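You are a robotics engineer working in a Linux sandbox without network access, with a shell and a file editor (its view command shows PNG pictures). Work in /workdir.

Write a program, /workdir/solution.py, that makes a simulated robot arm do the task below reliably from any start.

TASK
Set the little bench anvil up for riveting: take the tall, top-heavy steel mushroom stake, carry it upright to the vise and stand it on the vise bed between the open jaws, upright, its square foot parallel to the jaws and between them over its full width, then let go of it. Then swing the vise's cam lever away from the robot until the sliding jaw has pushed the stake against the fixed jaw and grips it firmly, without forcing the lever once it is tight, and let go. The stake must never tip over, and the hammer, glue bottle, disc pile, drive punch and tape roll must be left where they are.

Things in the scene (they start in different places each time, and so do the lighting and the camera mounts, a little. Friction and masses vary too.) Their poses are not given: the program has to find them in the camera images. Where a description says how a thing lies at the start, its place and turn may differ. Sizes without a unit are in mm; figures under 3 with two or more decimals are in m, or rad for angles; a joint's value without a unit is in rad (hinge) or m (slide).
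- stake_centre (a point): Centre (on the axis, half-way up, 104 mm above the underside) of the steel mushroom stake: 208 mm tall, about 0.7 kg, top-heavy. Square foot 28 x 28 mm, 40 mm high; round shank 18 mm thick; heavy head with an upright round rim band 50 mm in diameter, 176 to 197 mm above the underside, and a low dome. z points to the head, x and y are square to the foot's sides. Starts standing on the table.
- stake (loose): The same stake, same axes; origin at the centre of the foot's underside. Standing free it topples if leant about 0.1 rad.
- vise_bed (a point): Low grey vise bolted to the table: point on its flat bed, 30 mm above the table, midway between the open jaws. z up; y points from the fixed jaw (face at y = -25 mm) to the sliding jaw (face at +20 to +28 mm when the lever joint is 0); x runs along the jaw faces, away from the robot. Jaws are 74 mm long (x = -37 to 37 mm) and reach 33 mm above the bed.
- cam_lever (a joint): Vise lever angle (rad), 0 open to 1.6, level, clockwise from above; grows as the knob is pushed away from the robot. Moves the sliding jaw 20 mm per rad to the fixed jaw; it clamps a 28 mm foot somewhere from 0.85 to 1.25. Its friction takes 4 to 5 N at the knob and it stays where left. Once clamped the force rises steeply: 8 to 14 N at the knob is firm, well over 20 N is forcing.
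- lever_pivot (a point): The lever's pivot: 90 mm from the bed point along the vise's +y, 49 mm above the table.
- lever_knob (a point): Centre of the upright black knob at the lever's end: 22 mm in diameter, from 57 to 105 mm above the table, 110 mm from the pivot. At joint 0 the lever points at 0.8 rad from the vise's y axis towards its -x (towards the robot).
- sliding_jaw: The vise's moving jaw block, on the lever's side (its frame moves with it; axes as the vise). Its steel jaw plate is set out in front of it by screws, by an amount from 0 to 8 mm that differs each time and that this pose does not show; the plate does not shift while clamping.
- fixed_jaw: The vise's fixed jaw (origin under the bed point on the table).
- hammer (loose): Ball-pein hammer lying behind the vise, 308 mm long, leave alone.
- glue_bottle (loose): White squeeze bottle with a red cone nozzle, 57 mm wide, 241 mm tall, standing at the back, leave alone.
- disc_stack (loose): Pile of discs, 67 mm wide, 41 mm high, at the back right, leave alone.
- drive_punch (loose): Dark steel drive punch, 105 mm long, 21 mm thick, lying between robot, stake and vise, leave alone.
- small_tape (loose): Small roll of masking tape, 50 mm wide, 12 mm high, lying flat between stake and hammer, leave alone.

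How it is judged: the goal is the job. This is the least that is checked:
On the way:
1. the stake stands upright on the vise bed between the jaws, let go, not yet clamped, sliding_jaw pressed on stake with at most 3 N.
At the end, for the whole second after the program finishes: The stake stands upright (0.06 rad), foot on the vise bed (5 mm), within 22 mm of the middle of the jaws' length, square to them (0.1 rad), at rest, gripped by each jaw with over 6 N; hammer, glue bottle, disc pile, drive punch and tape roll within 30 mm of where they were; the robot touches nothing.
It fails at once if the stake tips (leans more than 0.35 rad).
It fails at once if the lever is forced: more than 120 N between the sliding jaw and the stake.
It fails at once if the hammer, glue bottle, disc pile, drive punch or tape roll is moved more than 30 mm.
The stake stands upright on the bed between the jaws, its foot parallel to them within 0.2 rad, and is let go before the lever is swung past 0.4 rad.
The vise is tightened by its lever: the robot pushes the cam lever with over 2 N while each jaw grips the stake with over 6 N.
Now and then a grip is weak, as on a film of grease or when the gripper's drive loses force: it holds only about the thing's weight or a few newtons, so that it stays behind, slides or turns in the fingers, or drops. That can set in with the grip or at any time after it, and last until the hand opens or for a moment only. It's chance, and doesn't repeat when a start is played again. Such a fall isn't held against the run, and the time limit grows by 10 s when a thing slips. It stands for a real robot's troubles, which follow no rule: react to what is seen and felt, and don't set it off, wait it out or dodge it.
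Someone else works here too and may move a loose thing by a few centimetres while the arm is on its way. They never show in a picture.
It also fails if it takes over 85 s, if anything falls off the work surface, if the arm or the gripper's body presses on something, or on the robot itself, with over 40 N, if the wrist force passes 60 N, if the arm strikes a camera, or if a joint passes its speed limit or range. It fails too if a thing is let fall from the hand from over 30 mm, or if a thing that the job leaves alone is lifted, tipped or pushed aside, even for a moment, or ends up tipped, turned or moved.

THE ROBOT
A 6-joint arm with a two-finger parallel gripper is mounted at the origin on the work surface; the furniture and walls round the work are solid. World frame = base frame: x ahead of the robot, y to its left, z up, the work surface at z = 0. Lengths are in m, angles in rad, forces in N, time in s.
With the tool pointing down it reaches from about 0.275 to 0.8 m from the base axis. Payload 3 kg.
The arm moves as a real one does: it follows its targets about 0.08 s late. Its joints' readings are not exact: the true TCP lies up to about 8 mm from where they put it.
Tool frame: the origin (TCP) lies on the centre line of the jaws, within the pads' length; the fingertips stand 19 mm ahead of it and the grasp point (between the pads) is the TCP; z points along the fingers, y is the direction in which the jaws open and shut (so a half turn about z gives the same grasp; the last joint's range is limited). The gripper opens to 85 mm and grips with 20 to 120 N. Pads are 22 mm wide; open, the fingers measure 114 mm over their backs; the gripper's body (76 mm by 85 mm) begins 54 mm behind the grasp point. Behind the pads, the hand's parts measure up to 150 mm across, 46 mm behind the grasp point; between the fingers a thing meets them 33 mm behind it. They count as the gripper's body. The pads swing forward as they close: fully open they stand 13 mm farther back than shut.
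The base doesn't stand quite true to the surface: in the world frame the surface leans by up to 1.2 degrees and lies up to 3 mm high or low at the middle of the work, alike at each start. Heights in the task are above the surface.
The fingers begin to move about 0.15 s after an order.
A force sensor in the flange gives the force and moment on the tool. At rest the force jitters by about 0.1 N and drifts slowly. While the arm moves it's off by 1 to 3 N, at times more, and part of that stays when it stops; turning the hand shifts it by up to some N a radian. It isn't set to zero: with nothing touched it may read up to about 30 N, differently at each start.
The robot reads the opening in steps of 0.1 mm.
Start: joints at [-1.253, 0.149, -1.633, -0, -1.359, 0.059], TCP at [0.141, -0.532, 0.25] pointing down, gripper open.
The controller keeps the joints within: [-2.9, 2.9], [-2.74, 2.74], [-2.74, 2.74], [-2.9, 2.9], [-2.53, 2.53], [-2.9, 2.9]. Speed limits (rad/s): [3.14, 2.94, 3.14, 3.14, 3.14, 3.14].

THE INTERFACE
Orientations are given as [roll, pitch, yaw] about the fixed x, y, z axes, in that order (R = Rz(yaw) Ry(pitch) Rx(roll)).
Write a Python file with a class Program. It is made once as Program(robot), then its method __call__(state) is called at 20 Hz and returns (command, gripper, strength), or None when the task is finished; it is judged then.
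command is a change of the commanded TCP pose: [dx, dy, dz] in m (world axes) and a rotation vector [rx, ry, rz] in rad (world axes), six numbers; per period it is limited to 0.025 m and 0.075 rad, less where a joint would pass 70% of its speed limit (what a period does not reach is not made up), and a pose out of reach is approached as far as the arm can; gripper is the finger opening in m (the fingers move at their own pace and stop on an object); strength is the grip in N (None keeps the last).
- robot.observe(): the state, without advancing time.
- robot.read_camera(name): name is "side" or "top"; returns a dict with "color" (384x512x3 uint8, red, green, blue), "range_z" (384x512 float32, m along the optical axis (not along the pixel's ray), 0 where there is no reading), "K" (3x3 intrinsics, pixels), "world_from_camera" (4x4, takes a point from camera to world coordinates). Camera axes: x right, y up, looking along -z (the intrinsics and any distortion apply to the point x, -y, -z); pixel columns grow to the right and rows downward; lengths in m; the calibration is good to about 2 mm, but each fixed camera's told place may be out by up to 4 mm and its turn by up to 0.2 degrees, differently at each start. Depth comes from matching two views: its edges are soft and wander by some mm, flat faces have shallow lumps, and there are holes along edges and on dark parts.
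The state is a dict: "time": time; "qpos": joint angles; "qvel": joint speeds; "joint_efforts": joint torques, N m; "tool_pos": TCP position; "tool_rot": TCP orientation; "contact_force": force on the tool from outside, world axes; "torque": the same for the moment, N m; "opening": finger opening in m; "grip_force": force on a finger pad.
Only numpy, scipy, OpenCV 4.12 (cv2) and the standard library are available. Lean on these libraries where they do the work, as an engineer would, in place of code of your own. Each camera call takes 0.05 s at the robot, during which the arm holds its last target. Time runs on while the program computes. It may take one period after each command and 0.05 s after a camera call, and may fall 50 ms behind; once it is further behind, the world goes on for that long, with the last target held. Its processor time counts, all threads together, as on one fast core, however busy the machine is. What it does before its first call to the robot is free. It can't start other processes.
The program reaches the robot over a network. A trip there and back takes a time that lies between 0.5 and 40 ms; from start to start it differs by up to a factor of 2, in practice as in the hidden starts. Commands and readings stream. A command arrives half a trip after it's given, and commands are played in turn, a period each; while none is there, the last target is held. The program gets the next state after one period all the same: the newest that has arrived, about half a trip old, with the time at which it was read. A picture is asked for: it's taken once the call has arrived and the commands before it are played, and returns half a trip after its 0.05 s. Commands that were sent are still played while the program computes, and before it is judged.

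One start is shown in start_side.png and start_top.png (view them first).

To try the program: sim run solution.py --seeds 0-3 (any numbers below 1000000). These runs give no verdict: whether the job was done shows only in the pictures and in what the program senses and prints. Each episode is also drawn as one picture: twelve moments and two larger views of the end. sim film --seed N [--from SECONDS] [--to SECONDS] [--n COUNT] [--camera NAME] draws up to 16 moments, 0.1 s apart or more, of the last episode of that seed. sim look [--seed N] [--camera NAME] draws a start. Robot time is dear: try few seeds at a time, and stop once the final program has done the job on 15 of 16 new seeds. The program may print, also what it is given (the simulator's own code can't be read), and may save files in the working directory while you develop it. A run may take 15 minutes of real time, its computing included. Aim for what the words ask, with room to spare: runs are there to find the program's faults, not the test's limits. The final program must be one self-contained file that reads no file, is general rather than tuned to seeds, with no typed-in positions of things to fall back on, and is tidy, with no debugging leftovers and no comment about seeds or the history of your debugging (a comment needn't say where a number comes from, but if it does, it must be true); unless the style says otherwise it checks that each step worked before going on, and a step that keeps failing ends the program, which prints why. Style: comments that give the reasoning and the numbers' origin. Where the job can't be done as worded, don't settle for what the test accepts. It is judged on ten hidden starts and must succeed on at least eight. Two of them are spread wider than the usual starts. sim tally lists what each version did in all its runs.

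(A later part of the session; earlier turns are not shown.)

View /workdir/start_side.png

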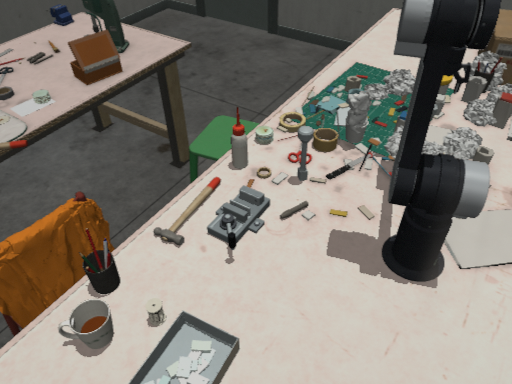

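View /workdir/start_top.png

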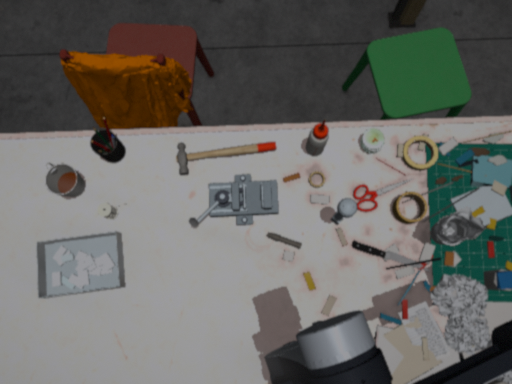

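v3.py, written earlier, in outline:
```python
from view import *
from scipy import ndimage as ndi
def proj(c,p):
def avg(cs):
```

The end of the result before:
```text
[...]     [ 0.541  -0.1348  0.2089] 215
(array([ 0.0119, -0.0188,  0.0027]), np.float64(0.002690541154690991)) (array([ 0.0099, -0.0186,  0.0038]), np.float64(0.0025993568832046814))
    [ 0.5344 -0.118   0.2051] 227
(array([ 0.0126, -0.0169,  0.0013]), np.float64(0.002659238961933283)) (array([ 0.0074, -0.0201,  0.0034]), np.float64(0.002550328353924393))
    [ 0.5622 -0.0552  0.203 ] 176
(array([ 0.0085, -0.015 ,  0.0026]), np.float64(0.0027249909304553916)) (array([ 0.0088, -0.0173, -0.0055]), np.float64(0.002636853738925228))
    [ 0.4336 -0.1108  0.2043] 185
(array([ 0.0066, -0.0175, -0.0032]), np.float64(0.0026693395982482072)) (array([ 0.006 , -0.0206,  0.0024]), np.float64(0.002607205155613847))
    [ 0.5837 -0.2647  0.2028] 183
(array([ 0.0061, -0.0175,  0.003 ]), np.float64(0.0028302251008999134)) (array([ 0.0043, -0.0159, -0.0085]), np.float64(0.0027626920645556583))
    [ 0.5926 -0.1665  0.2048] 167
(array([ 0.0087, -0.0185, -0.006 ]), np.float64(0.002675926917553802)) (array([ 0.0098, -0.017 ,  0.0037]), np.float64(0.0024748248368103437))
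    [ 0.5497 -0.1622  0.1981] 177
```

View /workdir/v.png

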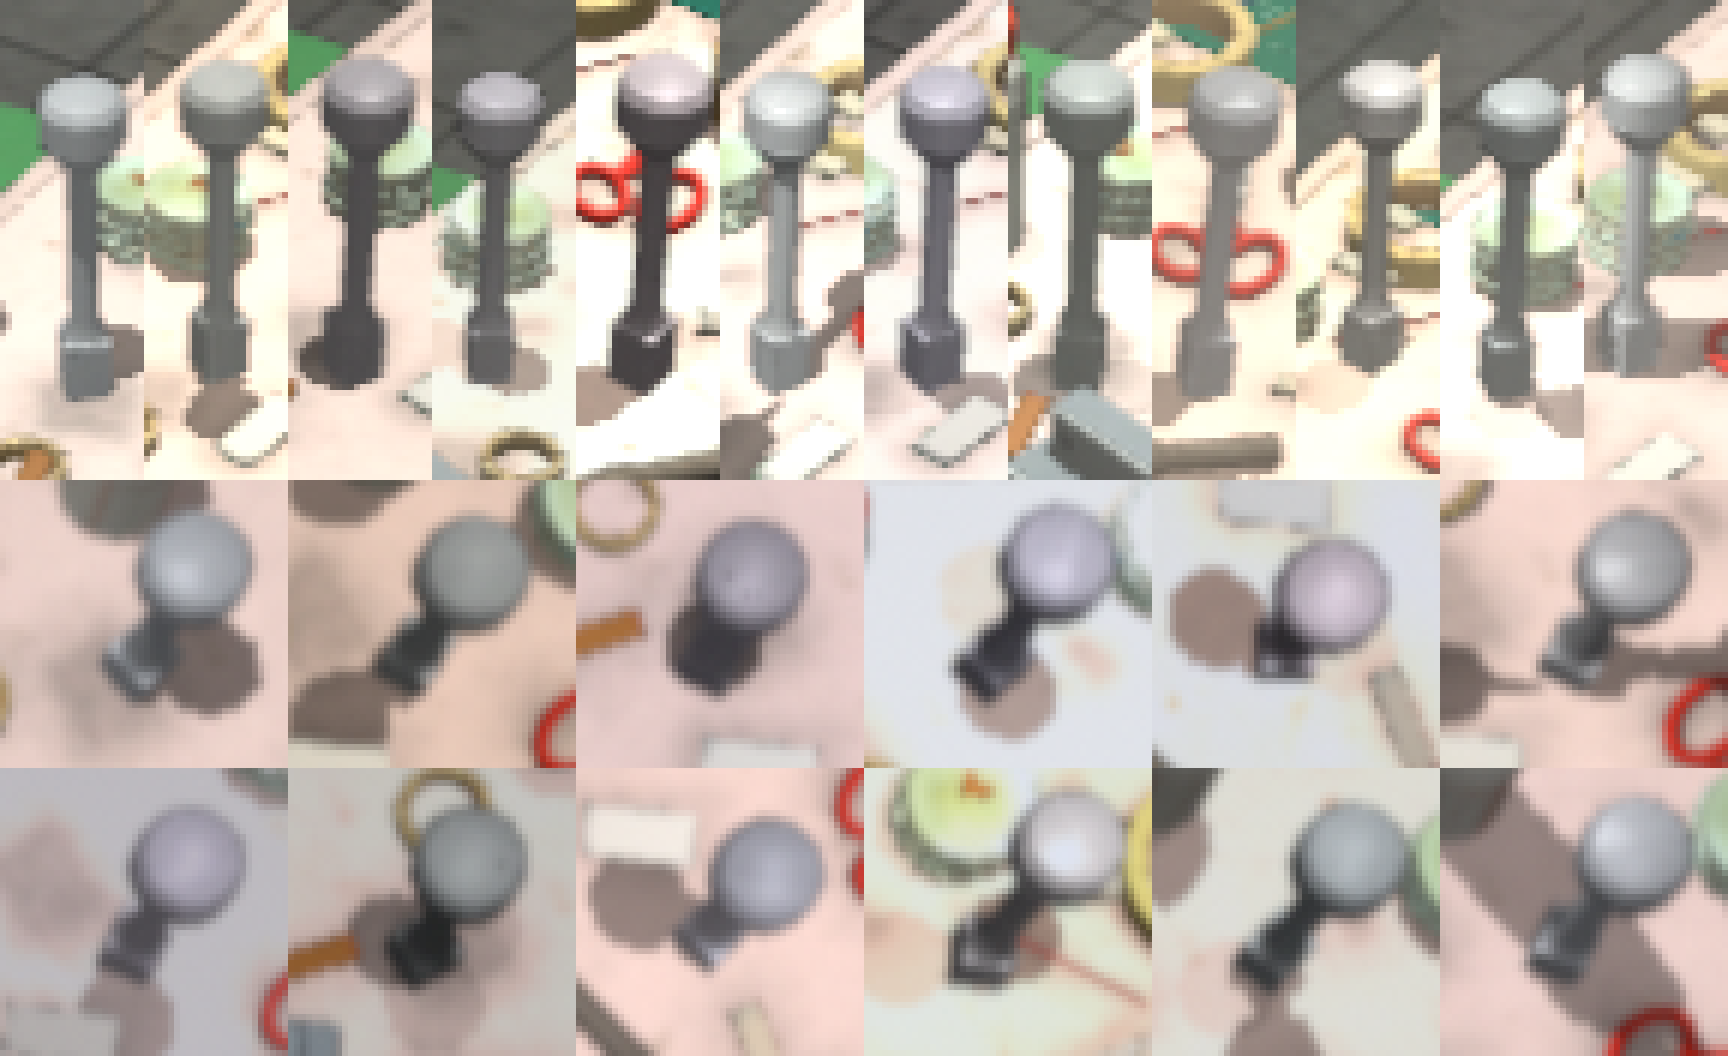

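```bash
cd /workdir; cat > v4.py <<'E'
from v3 import *
from scipy.optimize import minimize
N=np.array([-.0085,.0178,1]);N/=np.linalg.norm(N)
def frame(x,y,a,z0=-.0005):
    ex=np.array([np.cos(a),np.sin(a),0]);ex-=N*(ex@N);ex/=np.linalg.norm(ex)
    return np.array([x,y,z0+.0085*(x-.45)-.0178*y]),np.c_[ex,np.cross(N,ex),N]
out=[];H=[]
for f in fs:
    d=pickle.load(open(f,'rb'));t=avg(d['top']);P=cloud(t);w,_=plane(P)
    h=P[...,2]-(w[0]*(P[...,0]-.45)+w[1]*P[...,1]+w[2])
    m=(h>.022)&(h<.075)&(P[...,0]>.25)&(P[...,0]<.72)&(P[...,1]>-.15)&(P[...,1]<.4)&(t['range_z']>0)
    m=ndi.binary_opening(ndi.binary_closing(m),np.ones((9,9)))
    l,n=ndi.label(m);k=np.argmax(np.bincount(l.ravel())[1:])+1;p=P[(l==k)&(t['range_z']>0)][:,:2]
    (cx,cy),(a,b),an=cv2.minAreaRect((p*1000).astype('f4'));an=(np.radians(an)+np.pi/4)%(np.pi/2)-np.pi/4
    print(cx,cy,a,b,an)
    o,R=frame(cx/1000,cy/1000,an)
    X,Y=np.meshgrid(np.arange(110,-110,-.5)/1000,np.arange(170,-130,-.5)/1000,indexing='ij')
    ims=[]
    for z in (.03,.063):
        uv=proj(t,o+np.stack([X,Y,X*0+z],-1)@R.T).astype('f4')
        ims.append(cv2.remap(t['color'].astype('f4'),uv[...,0],uv[...,1],cv2.INTER_CUBIC)[...,::-1])
    out.append(ims)
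    q=(P-o)@R;ok=(t['range_z']>0)&(abs(q[...,0])<.13)&(abs(q[...,1])<.2)
    from scipy.interpolate import griddata
    H.append(griddata(q[ok][:,:2],h[ok],(X,Y)))
m=np.mean(out,0)*1.5;Hm=np.nanmean(H,0)
ims=[m[0],m[1],cv2.applyColorMap(np.clip(Hm/.08*255,0,255).astype('u1'),cv2.COLORMAP_TURBO),out[4][1]*1.5,out[0][1]*1.5,out[1][0]*1.5]
ims=[np.clip(i,0,255).astype('u1').copy() for i in ims]
for i in ims:
    for y in range(-120,171,20):
        cv2.line(i,((170-y)*2,0),((170-y)*2,10),(0,0,255));cv2.putText(i,str(y),((170-y)*2-10,22),0,.35,(0,0,0))
    for x in range(-100,101,20):
        cv2.line(i,(0,(110-x)*2),(10,(110-x)*2),(0,0,255));cv2.putText(i,str(x),(12,(110-x)*2+4),0,.35,(0,0,0))
cv2.imwrite('v.png',np.vstack([np.hstack(ims[:3]),np.hstack(ims[3:])]))
print(np.c_[Y[220,::8],Hm[200:240,::8].mean(0)].T.round(3)*1000)
E
python3 v4.py
```

View /workdir/v.png

```text
545.6920166015625 215.54397583007812 209.8709259033203 105.17627716064453 -0.26667630154535704
409.7502136230469 189.29428100585938 101.09013366699219 205.56431579589844 0.2374490906223894
548.2211303710938 173.501220703125 102.0977554321289 210.92257690429688 0.017871464987139984
545.468505859375 78.82820129394531 203.38572692871094 100.30181121826172 -0.2628257700832659
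463.91650390625 215.14654541015625 199.39772033691406 100.50811004638672 -0.10498114438065098
551.4999389648438 214.9664306640625 204.9088134765625 102.52693939208984 -0.2620615760084677
480.73956298828125 220.23085021972656 206.72726440429688 99.052001953125 -0.014117550096564457
496.5022888183594 94.27396392822266 205.77528381347656 105.05531311035156 -0.14922304114764717
604.6057739257812 37.545066833496094 196.5484619140625 103.74935913085938 -0.17485476821716883
553.530029296875 239.19029235839844 108.78926849365234 202.818603515625 0.11191966938333786
452.44793701171875 236.75839233398438 103.33247375488281 199.72042846679688 0.16304133516147057
447.4924621582031 107.36436462402344 211.6814422607422 103.51390075683594 -0.2871462897900878
[[ 170.  166.  162.  158.  154.  150.  146.  142.  138.  134.  130.  126.  122.  118.  114.  110.  106.  102.   98.   94.   90.   86.   82.   78.
    74.   70.   66.   62.   58.   54.   50.   46.   42.   38.   34.   30.   26.   22.   18.   14.   10.    6.    2.   -2.   -6.  -10.  -14.  -18.
   -22.  -26.  -30.  -34.  -38.  -42.  -46.  -50.  -54.  -58.  -62.  -66.  -70.  -74.  -78.  -82.  -86.  -90.  -94.  -98. -102. -106. -110. -114.
  -118. -122. -126.]
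 [  -0.    0.    0.    0.    0.   -0.   -0.   -0.   -1.   -1.   -1.   -1.   -0.    0.    2.    4.    9.   14.   20.   25.   29.   33.   38.   43.
    48.   53.   57.   60.   61.   60.   58.   55.   52.   51.   52.   55.   58.   61.   61.   58.   53.   46.   42.   42.   40.   38.   35.   32.
    30.   30.   30.   30.   30.   30.   32.   34.   40.   48.   56.   60.   62.   61.   58.   52.   43.   35.   30.   25.   19.   12.    6.    1.
    -1.   -1.   -2.]]
```

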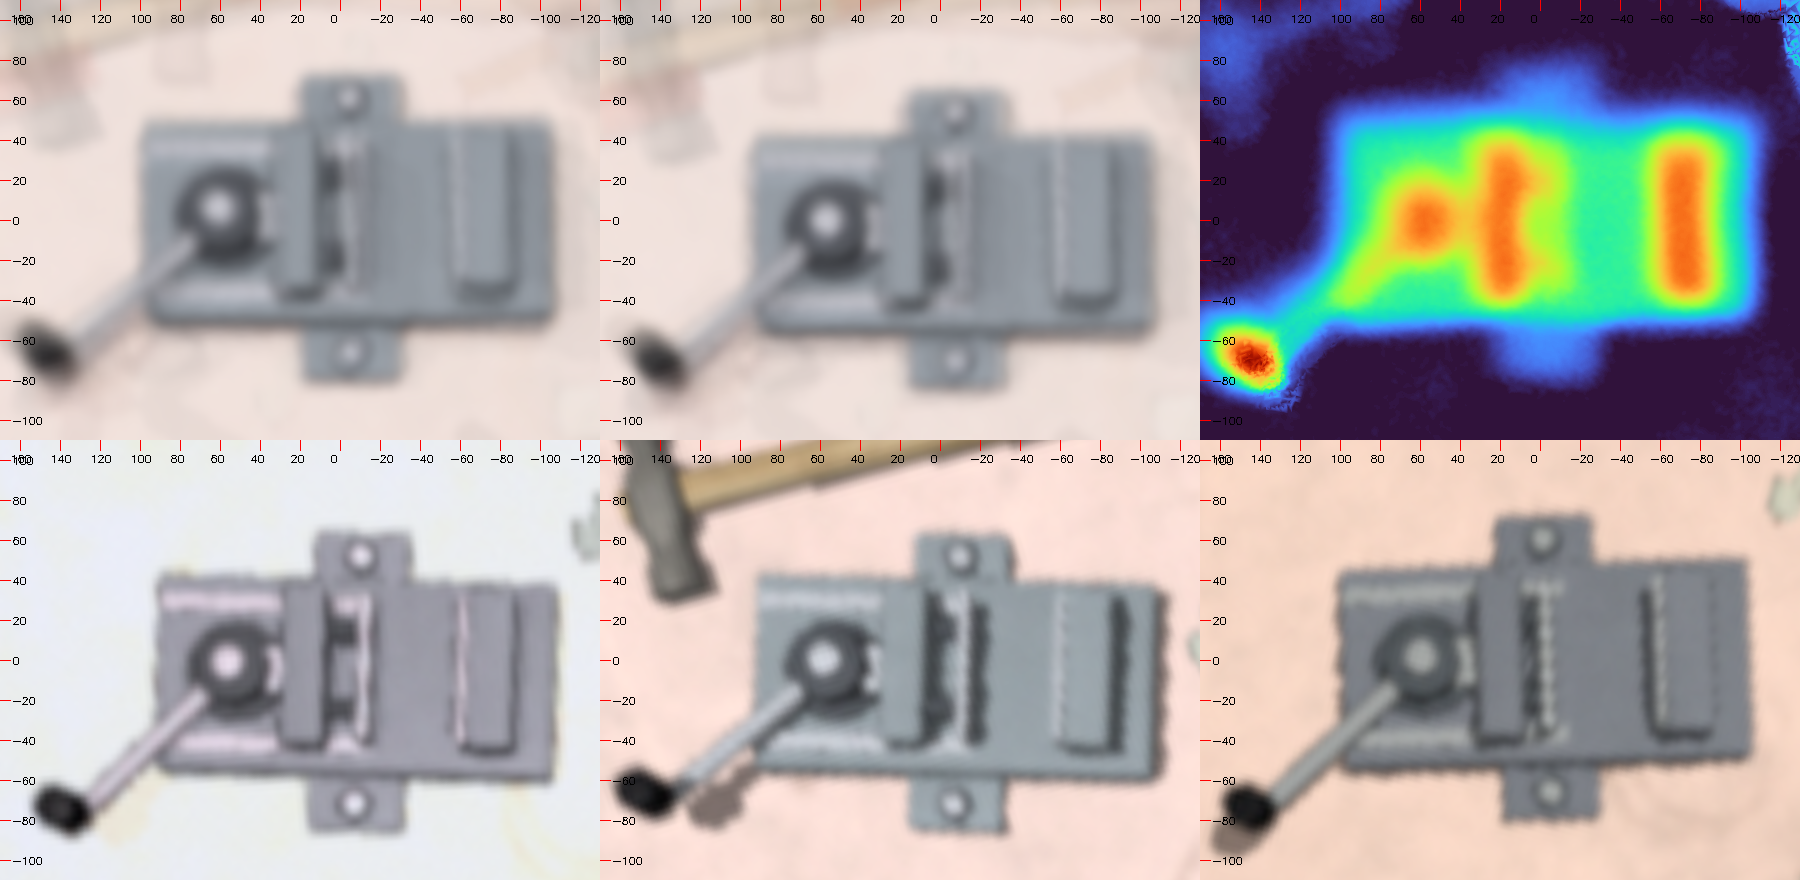

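```bash
cd /workdir; python3 - <<'E'
import pickle,numpy as np
np.set_printoptions(precision=3,suppress=True,linewidth=170)
log,pics=pickle.load(open('data/kin.pkl','rb'))
for l in log[:180:4]: print('%.2f'%l['time'],l['tool_pos'],l['contact_force'],l['torque'],l['joint_efforts'])
E
cat > per.py <<'E'
import numpy as np, cv2
from scipy import ndimage as ndi
from scipy.optimize import minimize

def box(x0,x1,y0,y1,z0,z1):
    return np.array([[x,y,z] for x in (x0,x1) for y in (y0,y1) for z in (z0,z1)])/1000
def turned(profile,x=0,y=0):
    a=np.linspace(0,2*np.pi,24,endpoint=False)
    return np.vstack([np.c_[x+r*np.cos(a),y+r*np.sin(a),np.full(24,z)] for r,z in profile])/1000
def vise_parts(b=(48,-72,129,74,2,50,10,-53,40,63)):
    return [box(-b[0],b[0],b[1],b[2],0,30),box(-b[3],b[3],b[4],b[5],0,b[6]),box(-37,37,b[7],-25,30,63),box(-37,37,b[8],b[9],30,63),
            turned([(11,57),(11,105)],-110*np.sin(.8),90+110*np.cos(.8))]
FOOT=box(-14,14,-14,14,0,40)
STAKE=[FOOT,turned([(9,40),(9,165)]),turned([(9,160),(25,176),(25,197),(20,202),(12,206),(0,208)])]

class View:
    def __init__(s,shots):
        s.K=shots[0]['K'];T=shots[0]['world_from_camera'];s.R=T[:3,:3];s.eye=T[:3,3]
        s.color=np.mean([c['color'] for c in shots],0,dtype=np.float32)
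        z=np.array([c['range_z'] for c in shots]);s.depth=z.sum(0)/np.maximum((z>0).sum(0),1)
        v,u=np.indices(s.depth.shape)
        s.rays=np.dstack([(u-s.K[0,2])/s.K[0,0],(s.K[1,2]-v)/s.K[1,1],-np.ones(u.shape)])@s.R.T
        s.points=s.eye+s.rays*s.depth[...,None]
        g=cv2.GaussianBlur(s.color,(0,0),.6)
        s.img=g
    def project(s,p):
        q=(p-s.eye)@s.R
        return np.stack([s.K[0,2]-s.K[0,0]*q[...,0]/q[...,2],s.K[1,2]+s.K[1,1]*q[...,1]/q[...,2]],-1)
    def sample(s,uv):
        return np.stack([ndi.map_coordinates(s.img[...,k],[uv[...,1],uv[...,0]],order=1,mode='nearest') for k in range(3)],-1)
    def outline(s,parts,o,R):
        px=[s.project(o+p@R.T) for p in parts]
        hulls=[cv2.convexHull(p.astype('f4'),returnPoints=False).ravel() for p in px]
        P=[];Nn=[];I=[]
        for k,(part,uv,h) in enumerate(zip(parts,px,hulls)):
            ring=np.r_[h,h[0]];L=np.r_[0,np.cumsum(np.linalg.norm(np.diff(uv[ring],axis=0),axis=1))]
            t=np.arange(.25,L[-1],.5);i=np.searchsorted(L,t)-1;f=((t-L[i])/(L[i+1]-L[i]))[:,None]
            a,b=ring[i],ring[i+1];d=uv[b]-uv[a];n=np.c_[d[:,1],-d[:,0]]/np.linalg.norm(d,axis=1)[:,None]
            q=uv[a]+f*d;keep=np.ones(len(q),bool)
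            for j,(w,g) in enumerate(zip(px,hulls)):
                if j!=k:
                    c=w[g].astype('f4');keep&=[cv2.pointPolygonTest(c,tuple(x),True)<-.5 for x in q]
            P.append((part[a]+f*(part[b]-part[a]))[keep]);Nn.append(n[keep]);I.append(np.full(keep.sum(),k))
        return np.vstack(P),np.vstack(Nn),np.concatenate(I)
    def contrast(s,p,n):
        uv=s.project(p)
        d=s.sample(uv+.7*n)-s.sample(uv-.7*n)
        return np.sqrt(np.linalg.norm(d,axis=-1)+2)
E
cat > t1.py <<'E'
from per import *
from v3 import fs,pickle,plane
import time
N=np.array([-.0085,.0178,1]);N/=np.linalg.norm(N)
def frame(x,y,a,z0=-.0005):
    ex=np.array([np.cos(a),np.sin(a),0]);ex-=N*(ex@N);ex/=np.linalg.norm(ex)
    return np.array([x,y,z0+.0085*(x-.45)-.0178*y]),np.c_[ex,np.cross(N,ex),N]
def fit(v,parts,p0,steps=(.003,.003,.02)):
    p0=np.array(p0)
    for it in range(2):
        P,n,_=v.outline(parts,*frame(*p0))
        def f(p):
            o,R=frame(*p);return -v.contrast(o+P@R.T,n).mean()
        r=minimize(f,p0,method='Nelder-Mead',options=dict(initial_simplex=np.vstack([p0,p0+np.diag(steps)]),xatol=1e-4,fatol=1e-3));p0=r.x
    return p0,-r.fun
if __name__=='__main__':
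  res=[];ims=[]
  for f in fs:
    d=pickle.load(open(f,'rb'));t=View(d['top']);s=View(d['side']);P=t.points;w,_=plane(P)
    h=P[...,2]-(w[0]*(P[...,0]-.45)+w[1]*P[...,1]+w[2])
    m=(h>.022)&(h<.075)&(P[...,0]>.25)&(P[...,0]<.72)&(P[...,1]>-.15)&(P[...,1]<.4)&(t.depth>0)
    m=ndi.binary_opening(ndi.binary_closing(m),np.ones((9,9)))
    l,n=ndi.label(m);k=np.argmax(np.bincount(l.ravel())[1:])+1;p=P[(l==k)&(t.depth>0)][:,:2]
    (cx,cy),(a,b),an=cv2.minAreaRect((p*1000).astype('f4'));an=(np.radians(an)+np.pi/4)%(np.pi/2)-np.pi/4
    p0=[cx/1000+.033*np.sin(an),cy/1000-.033*np.cos(an),an]
    t0=time.time();a,sa=fit(t,vise_parts(),p0);b,sb=fit(s,vise_parts(),a)
    print('vise',a,(a-p0)*1000,(b-a)*1000,'%.1f %.1f %.2f'%(sa,sb,time.time()-t0))
    c=t.color;m=(h>.185)&(h<.225)&(P[...,0]>.3)&(abs(P[...,1])<.38)&(c[...,0]<c[...,2]*1.3)&(t.depth>0)
    l,n=ndi.label(m);k=np.argmax(np.bincount(l.ravel())[1:])+1;p=P[l==k].mean(0)
    A=[]
    for v,q in((t,p[:2]+[.002,-.004]),(s,None)):
        if q is None:q=A[0][0][:2]+(b-a)[:2]
        q,_=fit(v,STAKE,np.r_[q,0],(.003,.003,1e-5))
        ys=np.arange(0,np.pi/2-.01,np.pi/48);sc=[]
        g=np.mgrid[-2:3,-2:3].reshape(2,-1).T*.0007;g=np.c_[g,0*g[:,0]]
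        for y in ys:
            o,R=frame(q[0],q[1],y);PP,n,I=v.outline(STAKE,o,R)
            sc.append(v.contrast(o+PP[I==0]@R.T+g[:,None],n[I==0]).mean(1).max())
        sc=np.array(sc);A.append((q,sc))
    y=ys[np.argmax(A[0][1]+A[1][1])]
    print('   stake',A[0][0][:2],(A[0][0][:2]-p[:2])*1000,(A[1][0]-A[0][0])[:2]*1000,'yaw %.2f %.2f %.2f'%(ys[A[0][1].argmax()],ys[A[1][1].argmax()],y),np.ptp(A[0][1]).round(2),np.ptp(A[1][1]).round(2))
    res.append((a,b,A[0][0],A[1][0],y))
    row=[]
    for v,parts,q,W in((t,vise_parts(),a,48),(s,vise_parts(),b,48),(t,STAKE,np.r_[A[0][0][:2],y],24),(s,STAKE,np.r_[A[1][0][:2],y],16)):
        o,R=frame(*q);PP,n,I=v.outline(parts,o,R);uv=v.project(o+PP@R.T);c=((uv.min(0)+uv.max(0))/2).astype(int)-[W,36]
        im=cv2.resize(v.color[c[1]:c[1]+72,c[0]:c[0]+2*W,::-1].astype('u1'),None,fx=6,fy=6,interpolation=cv2.INTER_CUBIC)
        for x in (uv-c+.5)*6: cv2.circle(im,tuple(x.astype(int)),0,(0,0,255))
        row.append(im)
    ims.append(np.hstack(row))
  cv2.imwrite('v.png',np.vstack(ims[:4]));pickle.dump(res,open('data/res.pkl','wb'))
E
python3 t1.py
```

View /workdir/v.png

```text
0.00 [ 0.141 -0.531  0.25 ] [ 1.099 -7.802 -3.436] [ 0.023 -0.002  0.023] [  0.086 -35.694  19.98   -0.711  -0.04    0.025]
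0.20 [ 0.141 -0.531  0.25 ] [ 1.002 -7.88  -3.622] [ 0.015 -0.008  0.02 ] [  5.729 -46.676  25.519  -0.74   -1.777   0.011]
0.40 [ 0.143 -0.529  0.256] [ 1.078 -7.708 -3.596] [0.014 0.007 0.023] [ 15.552 -55.782  35.523  -0.75   -2.737   0.372]
0.60 [ 0.154 -0.524  0.281] [ 1.215 -7.436 -4.195] [ 0.034 -0.003  0.033] [ 14.837 -51.176  34.459  -0.801  -3.005   0.828]
0.80 [ 0.169 -0.517  0.312] [ 0.975 -8.059 -3.788] [ 0.032 -0.01   0.003] [ 13.978 -48.023  34.047  -0.868  -2.805   0.793]
1.00 [ 0.183 -0.509  0.344] [ 1.232 -7.852 -2.556] [0.029 0.004 0.007] [ 12.841 -45.111  32.361  -0.939  -2.553   0.771]
1.20 [ 0.194 -0.503  0.368] [ 1.348 -7.208 -3.561] [ 0.024 -0.016  0.014] [ 11.438 -45.571  30.158  -1.023  -2.24    0.783]
1.40 [ 0.2   -0.501  0.379] [ 1.67  -7.528 -3.186] [ 0.024 -0.007  0.005] [ 10.872 -46.422  29.778  -1.152  -2.089   0.737]
1.60 [ 0.2  -0.5   0.38] [ 1.234 -7.588 -3.737] [ 0.022 -0.     0.007] [ 11.01  -46.562  31.264  -1.283  -2.3     0.753]
1.80 [ 0.2  -0.5   0.38] [ 1.444 -7.623 -3.363] [ 0.029 -0.008  0.007] [ 10.509 -46.803  31.517  -1.394  -2.284   0.726]
2.10 [ 0.2  -0.5   0.38] [ 1.521 -7.438 -3.088] [0.019 0.    0.008] [ 10.749 -48.426  31.464  -1.54   -2.303   0.699]
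2.30 [ 0.202 -0.499  0.382] [ 1.561 -7.087 -3.952] [0.015 0.022 0.001] [ 15.366 -53.808  11.134  -1.622  -2.047  -0.943]
2.50 [ 0.21  -0.488  0.383] [ 1.385 -7.368 -3.517] [0.008 0.026 0.001] [ 17.958 -56.252   6.55   -1.724  -1.041  -0.792]
2.70 [ 0.226 -0.463  0.381] [ 1.257 -8.09  -2.788] [ 0.001  0.021 -0.007] [ 20.087 -55.629   7.213  -1.773   0.459  -0.84 ]
2.90 [ 0.251 -0.428  0.381] [ 0.951 -6.678 -3.584] [ 0.008  0.018 -0.009] [ 22.095 -51.114   7.737  -1.735   0.329  -0.873]
3.10 [ 0.283 -0.383  0.381] [ 1.768 -6.888 -3.674] [ 0.012  0.021 -0.021] [ 22.968 -43.989   9.323  -1.633  -0.882  -0.882]
3.30 [ 0.32  -0.332  0.382] [ 1.898 -5.548 -4.099] [ 0.019  0.03  -0.041] [ 22.137 -36.744  10.613  -1.599  -2.524  -0.872]
3.50 [ 0.357 -0.28   0.382] [ 1.908 -4.778 -4.091] [ 0.035  0.04  -0.032] [ 19.721 -32.493  11.144  -1.61   -2.201  -0.865]
3.70 [ 0.39  -0.232  0.382] [ 2.46  -4.944 -4.707] [ 0.025  0.02  -0.04 ] [16.609  4.878 26.635 -1.559 -1.963 -0.789]
3.90 [ 0.415 -0.193  0.381] [ 1.534 -3.802 -3.851] [ 0.031  0.025 -0.049] [13.639  8.858 33.018 -1.55  -1.019 -0.857]
4.10 [ 0.434 -0.166  0.381] [ 1.947 -3.365 -3.876] [ 0.041  0.033 -0.045] [11.076  9.727 33.634 -1.463 -0.095 -0.786]
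4.30 [ 0.445 -0.153  0.381] [ 2.434 -3.223 -3.369] [ 0.027  0.017 -0.038] [10.285  0.535 31.052 -1.387  1.246 -0.764]
4.50 [ 0.449 -0.15   0.38 ] [ 2.277 -3.81  -3.176] [ 0.015  0.032 -0.052] [11.156  1.803 31.815 -1.252  2.476 -0.737]
4.70 [ 0.45  -0.15   0.381] [ 1.642 -3.966 -3.553] [-0.008  0.039 -0.052] [10.435  3.583 32.088 -1.11   2.079 -0.792]
4.90 [ 0.45  -0.15   0.381] [ 1.767 -3.753 -3.163] [ 0.003  0.035 -0.047] [10.122  3.394 32.151 -1.033  2.369 -0.777]
5.21 [ 0.45  -0.15   0.381] [ 2.117 -3.938 -3.276] [-0.014  0.045 -0.049] [15.312 -5.528 26.143  2.869  2.411  0.326]
5.41 [ 0.453 -0.134  0.378] [ 1.941 -5.065 -3.818] [-0.073  0.021 -0.055] [ 18.13  -52.295   3.417   4.592   0.604   0.887]
5.61 [ 0.452 -0.092  0.368] [ 2.576 -3.86  -3.521] [-0.079  0.043 -0.045] [ 18.55  -41.606   7.355   5.22    1.044   0.917]
5.81 [ 0.451 -0.034  0.357] [ 1.687 -4.703 -3.675] [-0.139  0.036 -0.059] [ 17.381 -39.209   7.9     5.231   2.568   0.929]
6.01 [0.451 0.027 0.345] [ 2.22  -4.218 -2.867] [-0.171  0.032 -0.066] [ 14.595 -36.739   9.38    4.581   2.57    0.843]
6.21 [0.451 0.074 0.335] [ 2.166 -3.874 -2.568] [-0.21   0.023 -0.067] [ 11.29  -38.29   10.187   3.852   2.274   0.801]
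6.41 [0.45  0.097 0.331] [ 2.416 -4.102 -2.658] [-0.238  0.034 -0.066] [  9.713 -38.603  10.71    3.364   1.953   0.781]
6.61 [0.45  0.1   0.331] [ 2.948 -4.874 -3.261] [-0.273  0.024 -0.079] [ 10.046 -38.109   9.171   3.745   2.168   0.776]
6.81 [0.45  0.1   0.331] [ 3.09  -4.589 -3.24 ] [-0.271  0.032 -0.073] [  8.845 -38.199   9.237   3.938   2.205   0.791]
7.11 [0.45  0.1   0.331] [ 2.987 -4.438 -2.865] [-0.273  0.038 -0.063] [  9.527 -38.783   8.943   3.884   2.343   0.821]
7.31 [0.45  0.104 0.33 ] [ 1.919 -5.729 -2.471] [-0.304  0.034 -0.079] [ 19.467 -41.983   7.271  -4.192   2.758   0.941]
7.51 [0.45  0.119 0.324] [ 2.252 -6.561 -2.248] [-0.288  0.033 -0.071] [ 23.76  -38.737   7.839  -4.722   3.127   1.219]
7.71 [0.45  0.147 0.313] [ 2.862 -5.99  -3.261] [-0.248  0.047 -0.069] [ 25.146 -21.167  10.633  -5.497   2.917   1.459]
7.91 [0.449 0.185 0.302] [ 2.058 -6.368 -1.845] [-0.155  0.048 -0.068] [21.44  29.61  21.346 -5.535  2.352  1.482]
8.11 [0.446 0.224 0.281] [ 2.327 -5.844 -3.073] [-0.085  0.047 -0.025] [16.113 20.625 37.241 -4.904  2.049  1.346]
8.31 [0.448 0.262 0.266] [ 1.594 -5.402 -3.045] [-0.003  0.027 -0.027] [12.392  7.563 33.268 -4.373 -3.229  1.172]
8.51 [0.448 0.288 0.256] [ 2.225 -6.653 -3.665] [ 0.025  0.013 -0.006] [10.556 -5.742 30.398 -4.233 -2.212  0.944]
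8.71 [0.448 0.299 0.251] [ 1.928 -7.038 -3.55 ] [ 0.03   0.006 -0.007] [10.131 -6.57  31.262 -4.654 -2.527  0.802]
8.91 [0.449 0.3   0.251] [ 1.459 -7.067 -3.32 ] [ 0.024  0.002 -0.008] [11.383 -3.019 31.163 -4.241 -2.226  0.766]
9.11 [0.45  0.3   0.251] [ 1.831 -7.323 -3.319] [ 0.026  0.012 -0.011] [11.403 -2.211 31.513 -4.244 -2.238  0.756]
vise [ 0.5356  0.188  -0.308 ] [ -1.3954   4.2652 -41.3664] [-9.1542  6.6585 -7.1751] 5.9 8.8 0.08
   stake [ 0.5867 -0.0943] [ 3.3954 -7.9202] [-9.324  10.6595] yaw 0.85 0.79 0.79 0.98 0.78
vise [0.4151 0.1609 0.254 ] [-2.4147  3.7065 16.5203] [  2.7835  -7.6905 -23.5237] 6.1 8.3 0.07
   stake [ 0.5448 -0.1213] [ 4.8145 -3.1837] [ 2.1909 -7.637 ] yaw 0.92 0.92 0.92 1.46 1.24
vise [0.5513 0.1401 0.0423] [ 2.4602 -0.3714 24.4264] [  1.711    0.5003 -16.0164] 6.0 8.7 0.07
   stake [ 0.5486 -0.0654] [ 4.9581 -3.153 ] [ 1.5329 -2.2794] yaw 0.79 0.98 0.85 0.74 1.39
vise [ 0.5357  0.0433 -0.2565] [-1.2162 -3.6755  6.3592] [  3.4871   5.8443 -19.741 ] 5.4 7.7 0.07
   stake [ 0.6087 -0.1602] [ 6.1505 -4.395 ] [3.1924 4.4607] yaw 0.72 0.65 0.72 1.37 1.72
vise [ 0.4568  0.1834 -0.1339] [ -3.6723   1.0471 -28.9087] [1.3882 0.8475 0.9341] 6.3 9.6 0.07
   stake [ 0.4124 -0.0841] [ 4.3682 -4.7647] [ 2.0865 -1.8005] yaw 1.44 1.51 1.51 1.27 2.02
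vise [ 0.5467  0.1833 -0.2595] [3.7121 0.2477 2.5328] [-0.3827  6.3984  0.0891] 6.4 9.1 0.07
   stake [ 0.5485 -0.1423] [ 8.5281 -8.408 ] [-0.5546  9.4832] yaw 1.11 1.18 1.18 1.35 1.46
vise [ 0.4752  0.1896 -0.0361] [ -5.1106   2.3443 -22.0031] [  2.8458   6.8388 -75.0879] 4.4 7.9 0.07
   stake [ 0.54   -0.1225] [ 5.8086 -5.0018] [-0.2704  0.8198] yaw 1.05 1.18 1.11 1.38 2.2
vise [ 0.4902  0.0651 -0.2023] [ -1.41     3.5084 -53.0488] [-3.1116  1.8838 12.0554] 5.5 9.0 0.07
   stake [ 0.5663 -0.0597] [ 4.2879 -4.9014] [-0.3338 -0.161 ] yaw 0.46 0.39 0.46 0.69 1.49
vise [ 0.5979  0.0102 -0.1533] [-0.9316  5.1524 21.5634] [-1.8068  5.6953 -2.4532] 6.6 7.6 0.07
   stake [ 0.4402 -0.1162] [ 7.1974 -5.7465] [-1.1417  5.8575] yaw 0.72 0.72 0.72 1.58 1.21
vise [0.5562 0.2079 0.1667] [-1.0129  1.4878 54.743 ] [ 1.42   -5.5555 -4.9728] 6.4 8.8 0.07
   stake [ 0.5895 -0.2696] [ 5.8897 -4.9608] [ 2.2473 -9.9164] yaw 1.31 1.31 1.31 1.35 2.1
vise [0.458  0.2055 0.1504] [  0.2191   1.3064 -12.5926] [-5.4737  9.5164 19.2793] 5.7 8.5 0.07
   stake [ 0.5972 -0.1713] [ 5.0364 -4.48  ] [-8.5544 13.8924] yaw 0.92 0.79 0.79 1.07 0.93
vise [ 0.4392  0.0742 -0.3293] [  1.1005  -1.4757 -42.1431] [-1.913   3.3664 37.0491] 5.4 4.9 0.08
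   stake [ 0.5562 -0.1663] [ 6.7692 -3.9447] [13.041   0.3017] yaw 1.24 1.18 1.18 0.72 0.77
```

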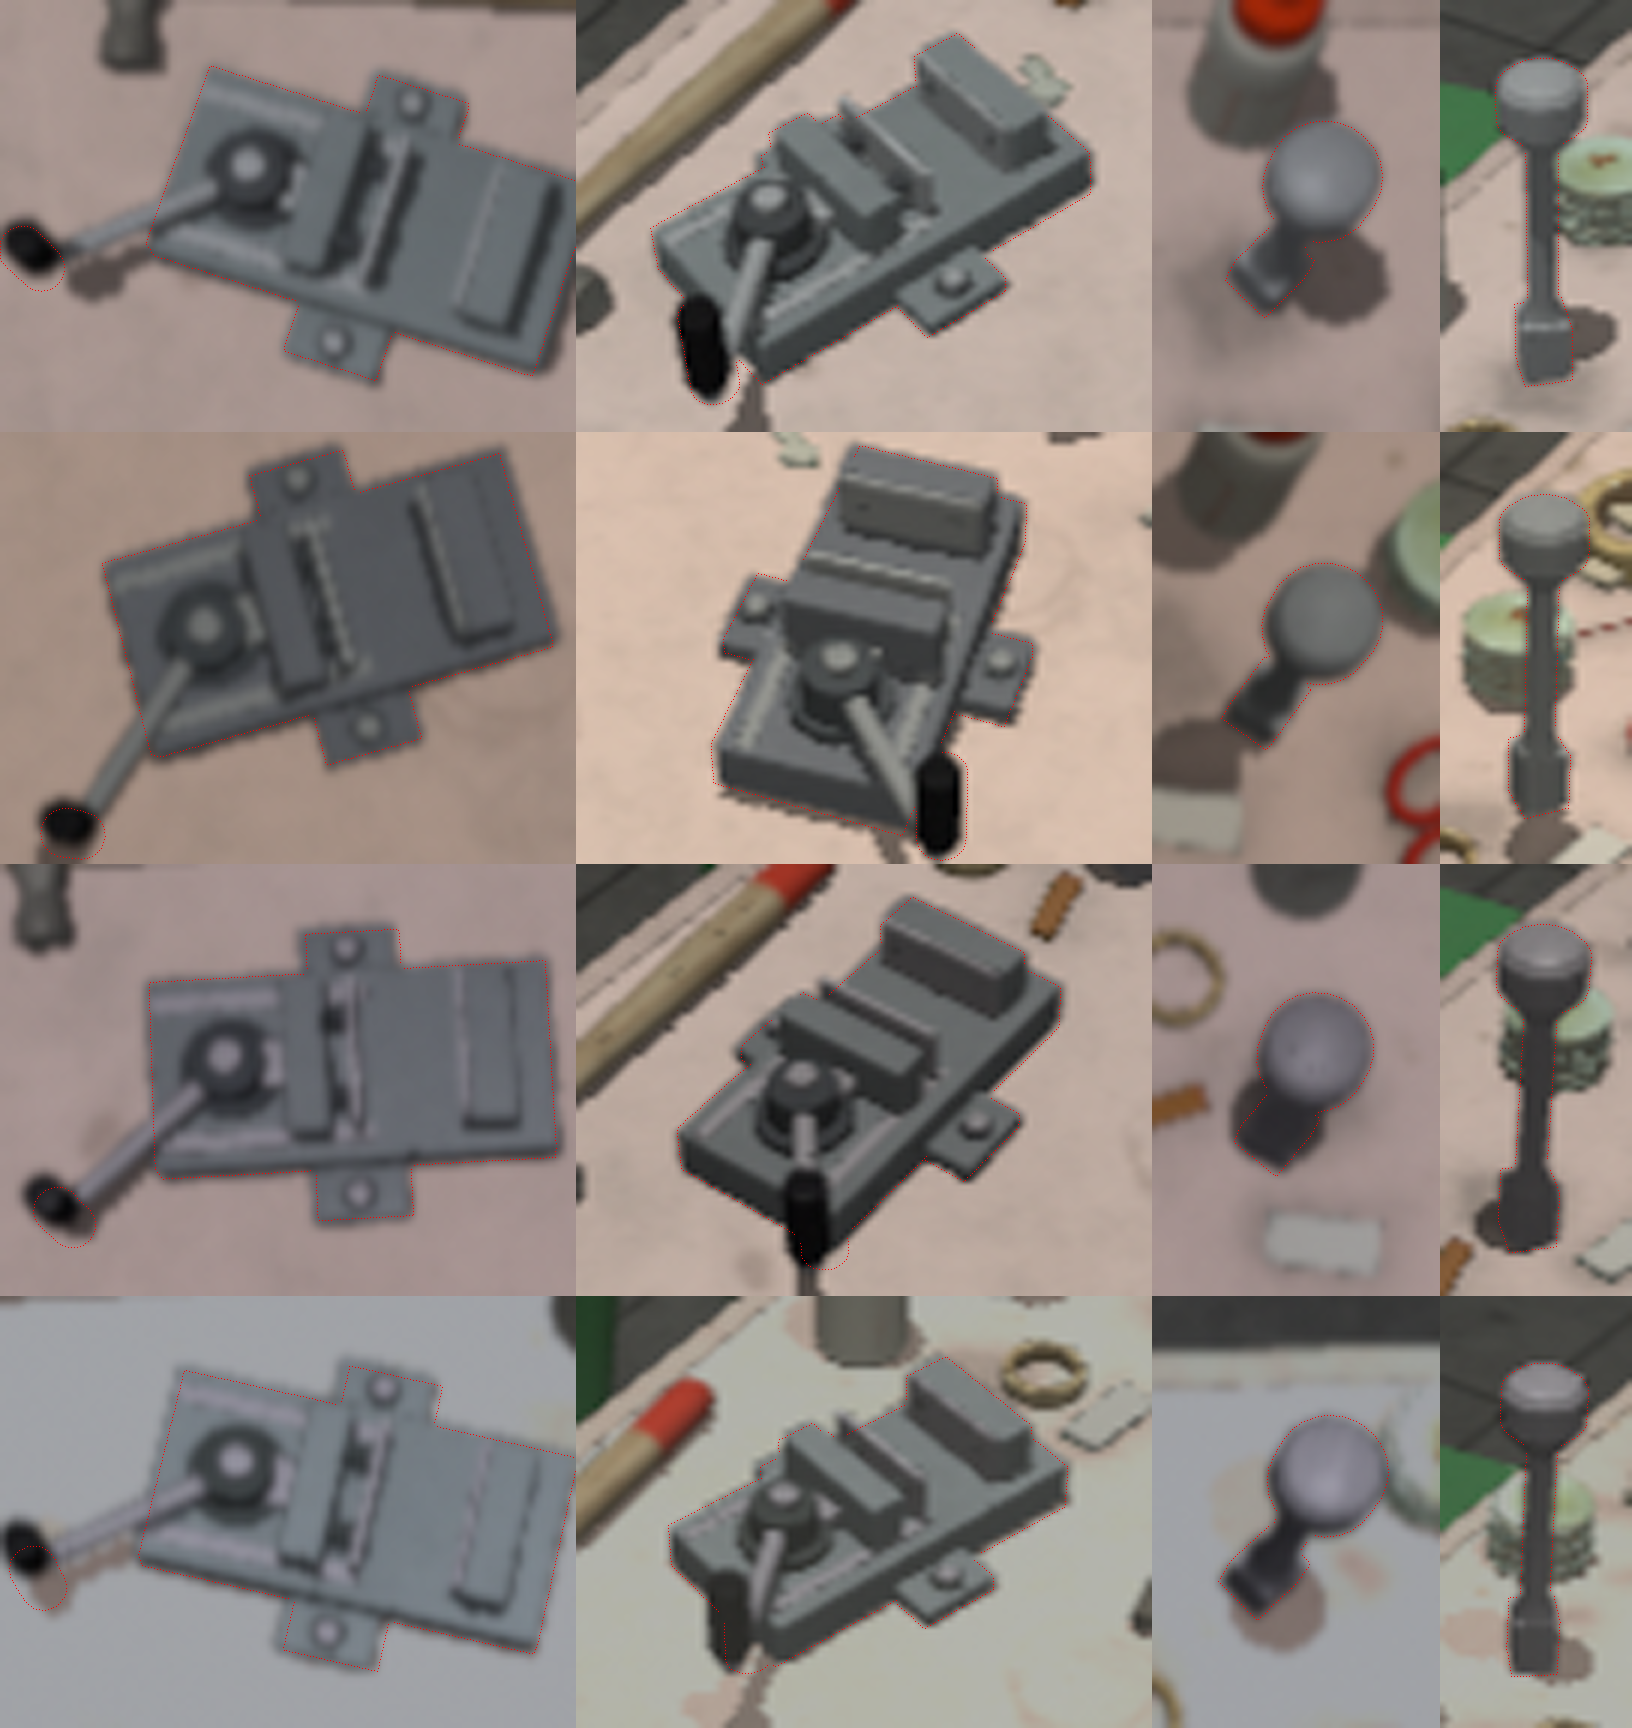

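```bash
cd /workdir; cat > t2.py <<'E'
from t1 import *
res=pickle.load(open('data/res.pkl','rb'))
V=[]
for f in fs:
    d=pickle.load(open(f,'rb'));V.append((View(d['top']),View(d['side'])))
b=np.array((48,-72,129,74,2,50,10,-53,40,63.))
poses=[[r[0],r[1]] for r in res]
for it in range(3):
    for k,vv in enumerate(V):
        poses[k][0]=fit(vv[0],vise_parts(b)[:4],poses[k][0])[0]
        poses[k][1]=max((fit(vv[1],vise_parts(b)[:4],np.r_[poses[k][1][:2]+s,poses[k][0][2]]) for s in ([0,0],[.003,-.005],[-.003,.005])),key=lambda r:r[1])[0]
    for j in range(10):
        sc=[];ds=np.arange(-3,3.1,1)
        for dd in ds:
            c=b.copy();c[j]+=dd;s=0
            for vv,pp in zip(V,poses):
                for v,p in zip(vv,pp):
                    o,R=frame(*p);P,n,_=v.outline(vise_parts(c)[:4],o,R);s+=v.contrast(o+P@R.T,n).mean()
            sc.append(s)
        b[j]+=ds[np.argmax(sc)]
    print(b)
for p in poses:print(p[0],(p[1]-p[0])*1000)
out=[]
X,Y=np.meshgrid(np.arange(100,-100,-.4)/1000,np.arange(200,-90,-.4)/1000,indexing='ij')
for z in (.063,):
    im=[]
    for vv,pp in zip(V,poses):
        o,R=frame(*pp[0]);uv=vv[0].project(o+np.stack([X,Y,X*0+z],-1)@R.T).astype('f4')
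        im.append(cv2.remap(vv[0].color,uv[...,0],uv[...,1],cv2.INTER_CUBIC)[...,::-1])
    i=np.clip(np.mean(im,0)*1.5,0,255).astype('u1').copy()
    for y in (-25,20,28,90): cv2.line(i,(int((200-y)*2.5),100),(int((200-y)*2.5),250),(0,0,255))
    cv2.line(i,(0,250),(720,250),(0,0,255));out.append(i)
im=[]
for vv,r in zip(V,res):
    o,R=frame(*r[3]);v=vv[1];d=o+R[:,2]*.17-v.eye;e=np.cross(d,R[:,2]);e/=np.linalg.norm(e)
    Z,U=np.meshgrid(np.arange(240,40,-.4)/1000,np.arange(-50,50,.4)/1000,indexing='ij')
    uv=v.project(o+Z[...,None]*R[:,2]+U[...,None]*e).astype('f4');im.append(cv2.remap(v.color,uv[...,0],uv[...,1],cv2.INTER_CUBIC)[...,::-1])
    print(np.degrees(np.arcsin(d[2]/np.linalg.norm(d))),end=' ')
for i in (np.median(im,0),im[5],im[8],im[6]):
    i=np.clip(i*1.5,0,255).astype('u1').copy()
    for z in range(100,240,10):cv2.line(i,(0,int((240-z)*2.5)),(40,int((240-z)*2.5)),(0,0,255));cv2.putText(i,str(z),(42,int((240-z)*2.5)+4),0,.35,(255,0,0))
    out.append(i)
cv2.imwrite('v.png',np.hstack(out))
E
python3 t2.py
```

View /workdir/v.png

```text
[ 49. -75. 130.  77.   2.  52.  11. -54.  39.  60.]
[ 50. -75. 130.  77.   2.  52.  10. -54.  40.  60.]
[ 50. -75. 130.  77.   2.  53.  10. -54.  40.  61.]
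[ 0.5352  0.1854 -0.2943] [-7.4458  7.7741 -1.0371]
[0.4156 0.1606 0.2687] [ 2.7204 -7.3441  1.0039]
[0.5519 0.1408 0.0514] [ 2.6653 -0.6907 -1.8248]
[ 0.537   0.0454 -0.2554] [3.7447 1.8299 0.2243]
[ 0.4573  0.1842 -0.1324] [2.2915 0.0948 6.8467]
[ 0.547   0.1828 -0.2465] [0.8202 6.7133 1.9675]
[ 0.4779  0.193  -0.0759] [ 1.9091  2.0549 -1.9351]
[ 0.4893  0.0653 -0.1639] [-0.1688  0.7838 -0.2686]
[ 0.5984  0.0107 -0.1511] [-0.8622  5.4471  3.1181]
[0.5568 0.2092 0.1715] [ 1.8591 -7.0807  4.9089]
[0.4592 0.2072 0.1634] [-6.5902  7.5274 14.7825]
[ 0.4373  0.0743 -0.283 ] [14.376  -0.3361  8.4207]
-32.88733909684909 -33.24134218197997 -34.08668235356442 -31.88812579811408 -35.43597701004515 -33.1543491165018 -33.532901717292674 -33.67155581473859 -33.660100039080014 -29.908689969391652 -32.236433784944786 -31.653193759854183
```

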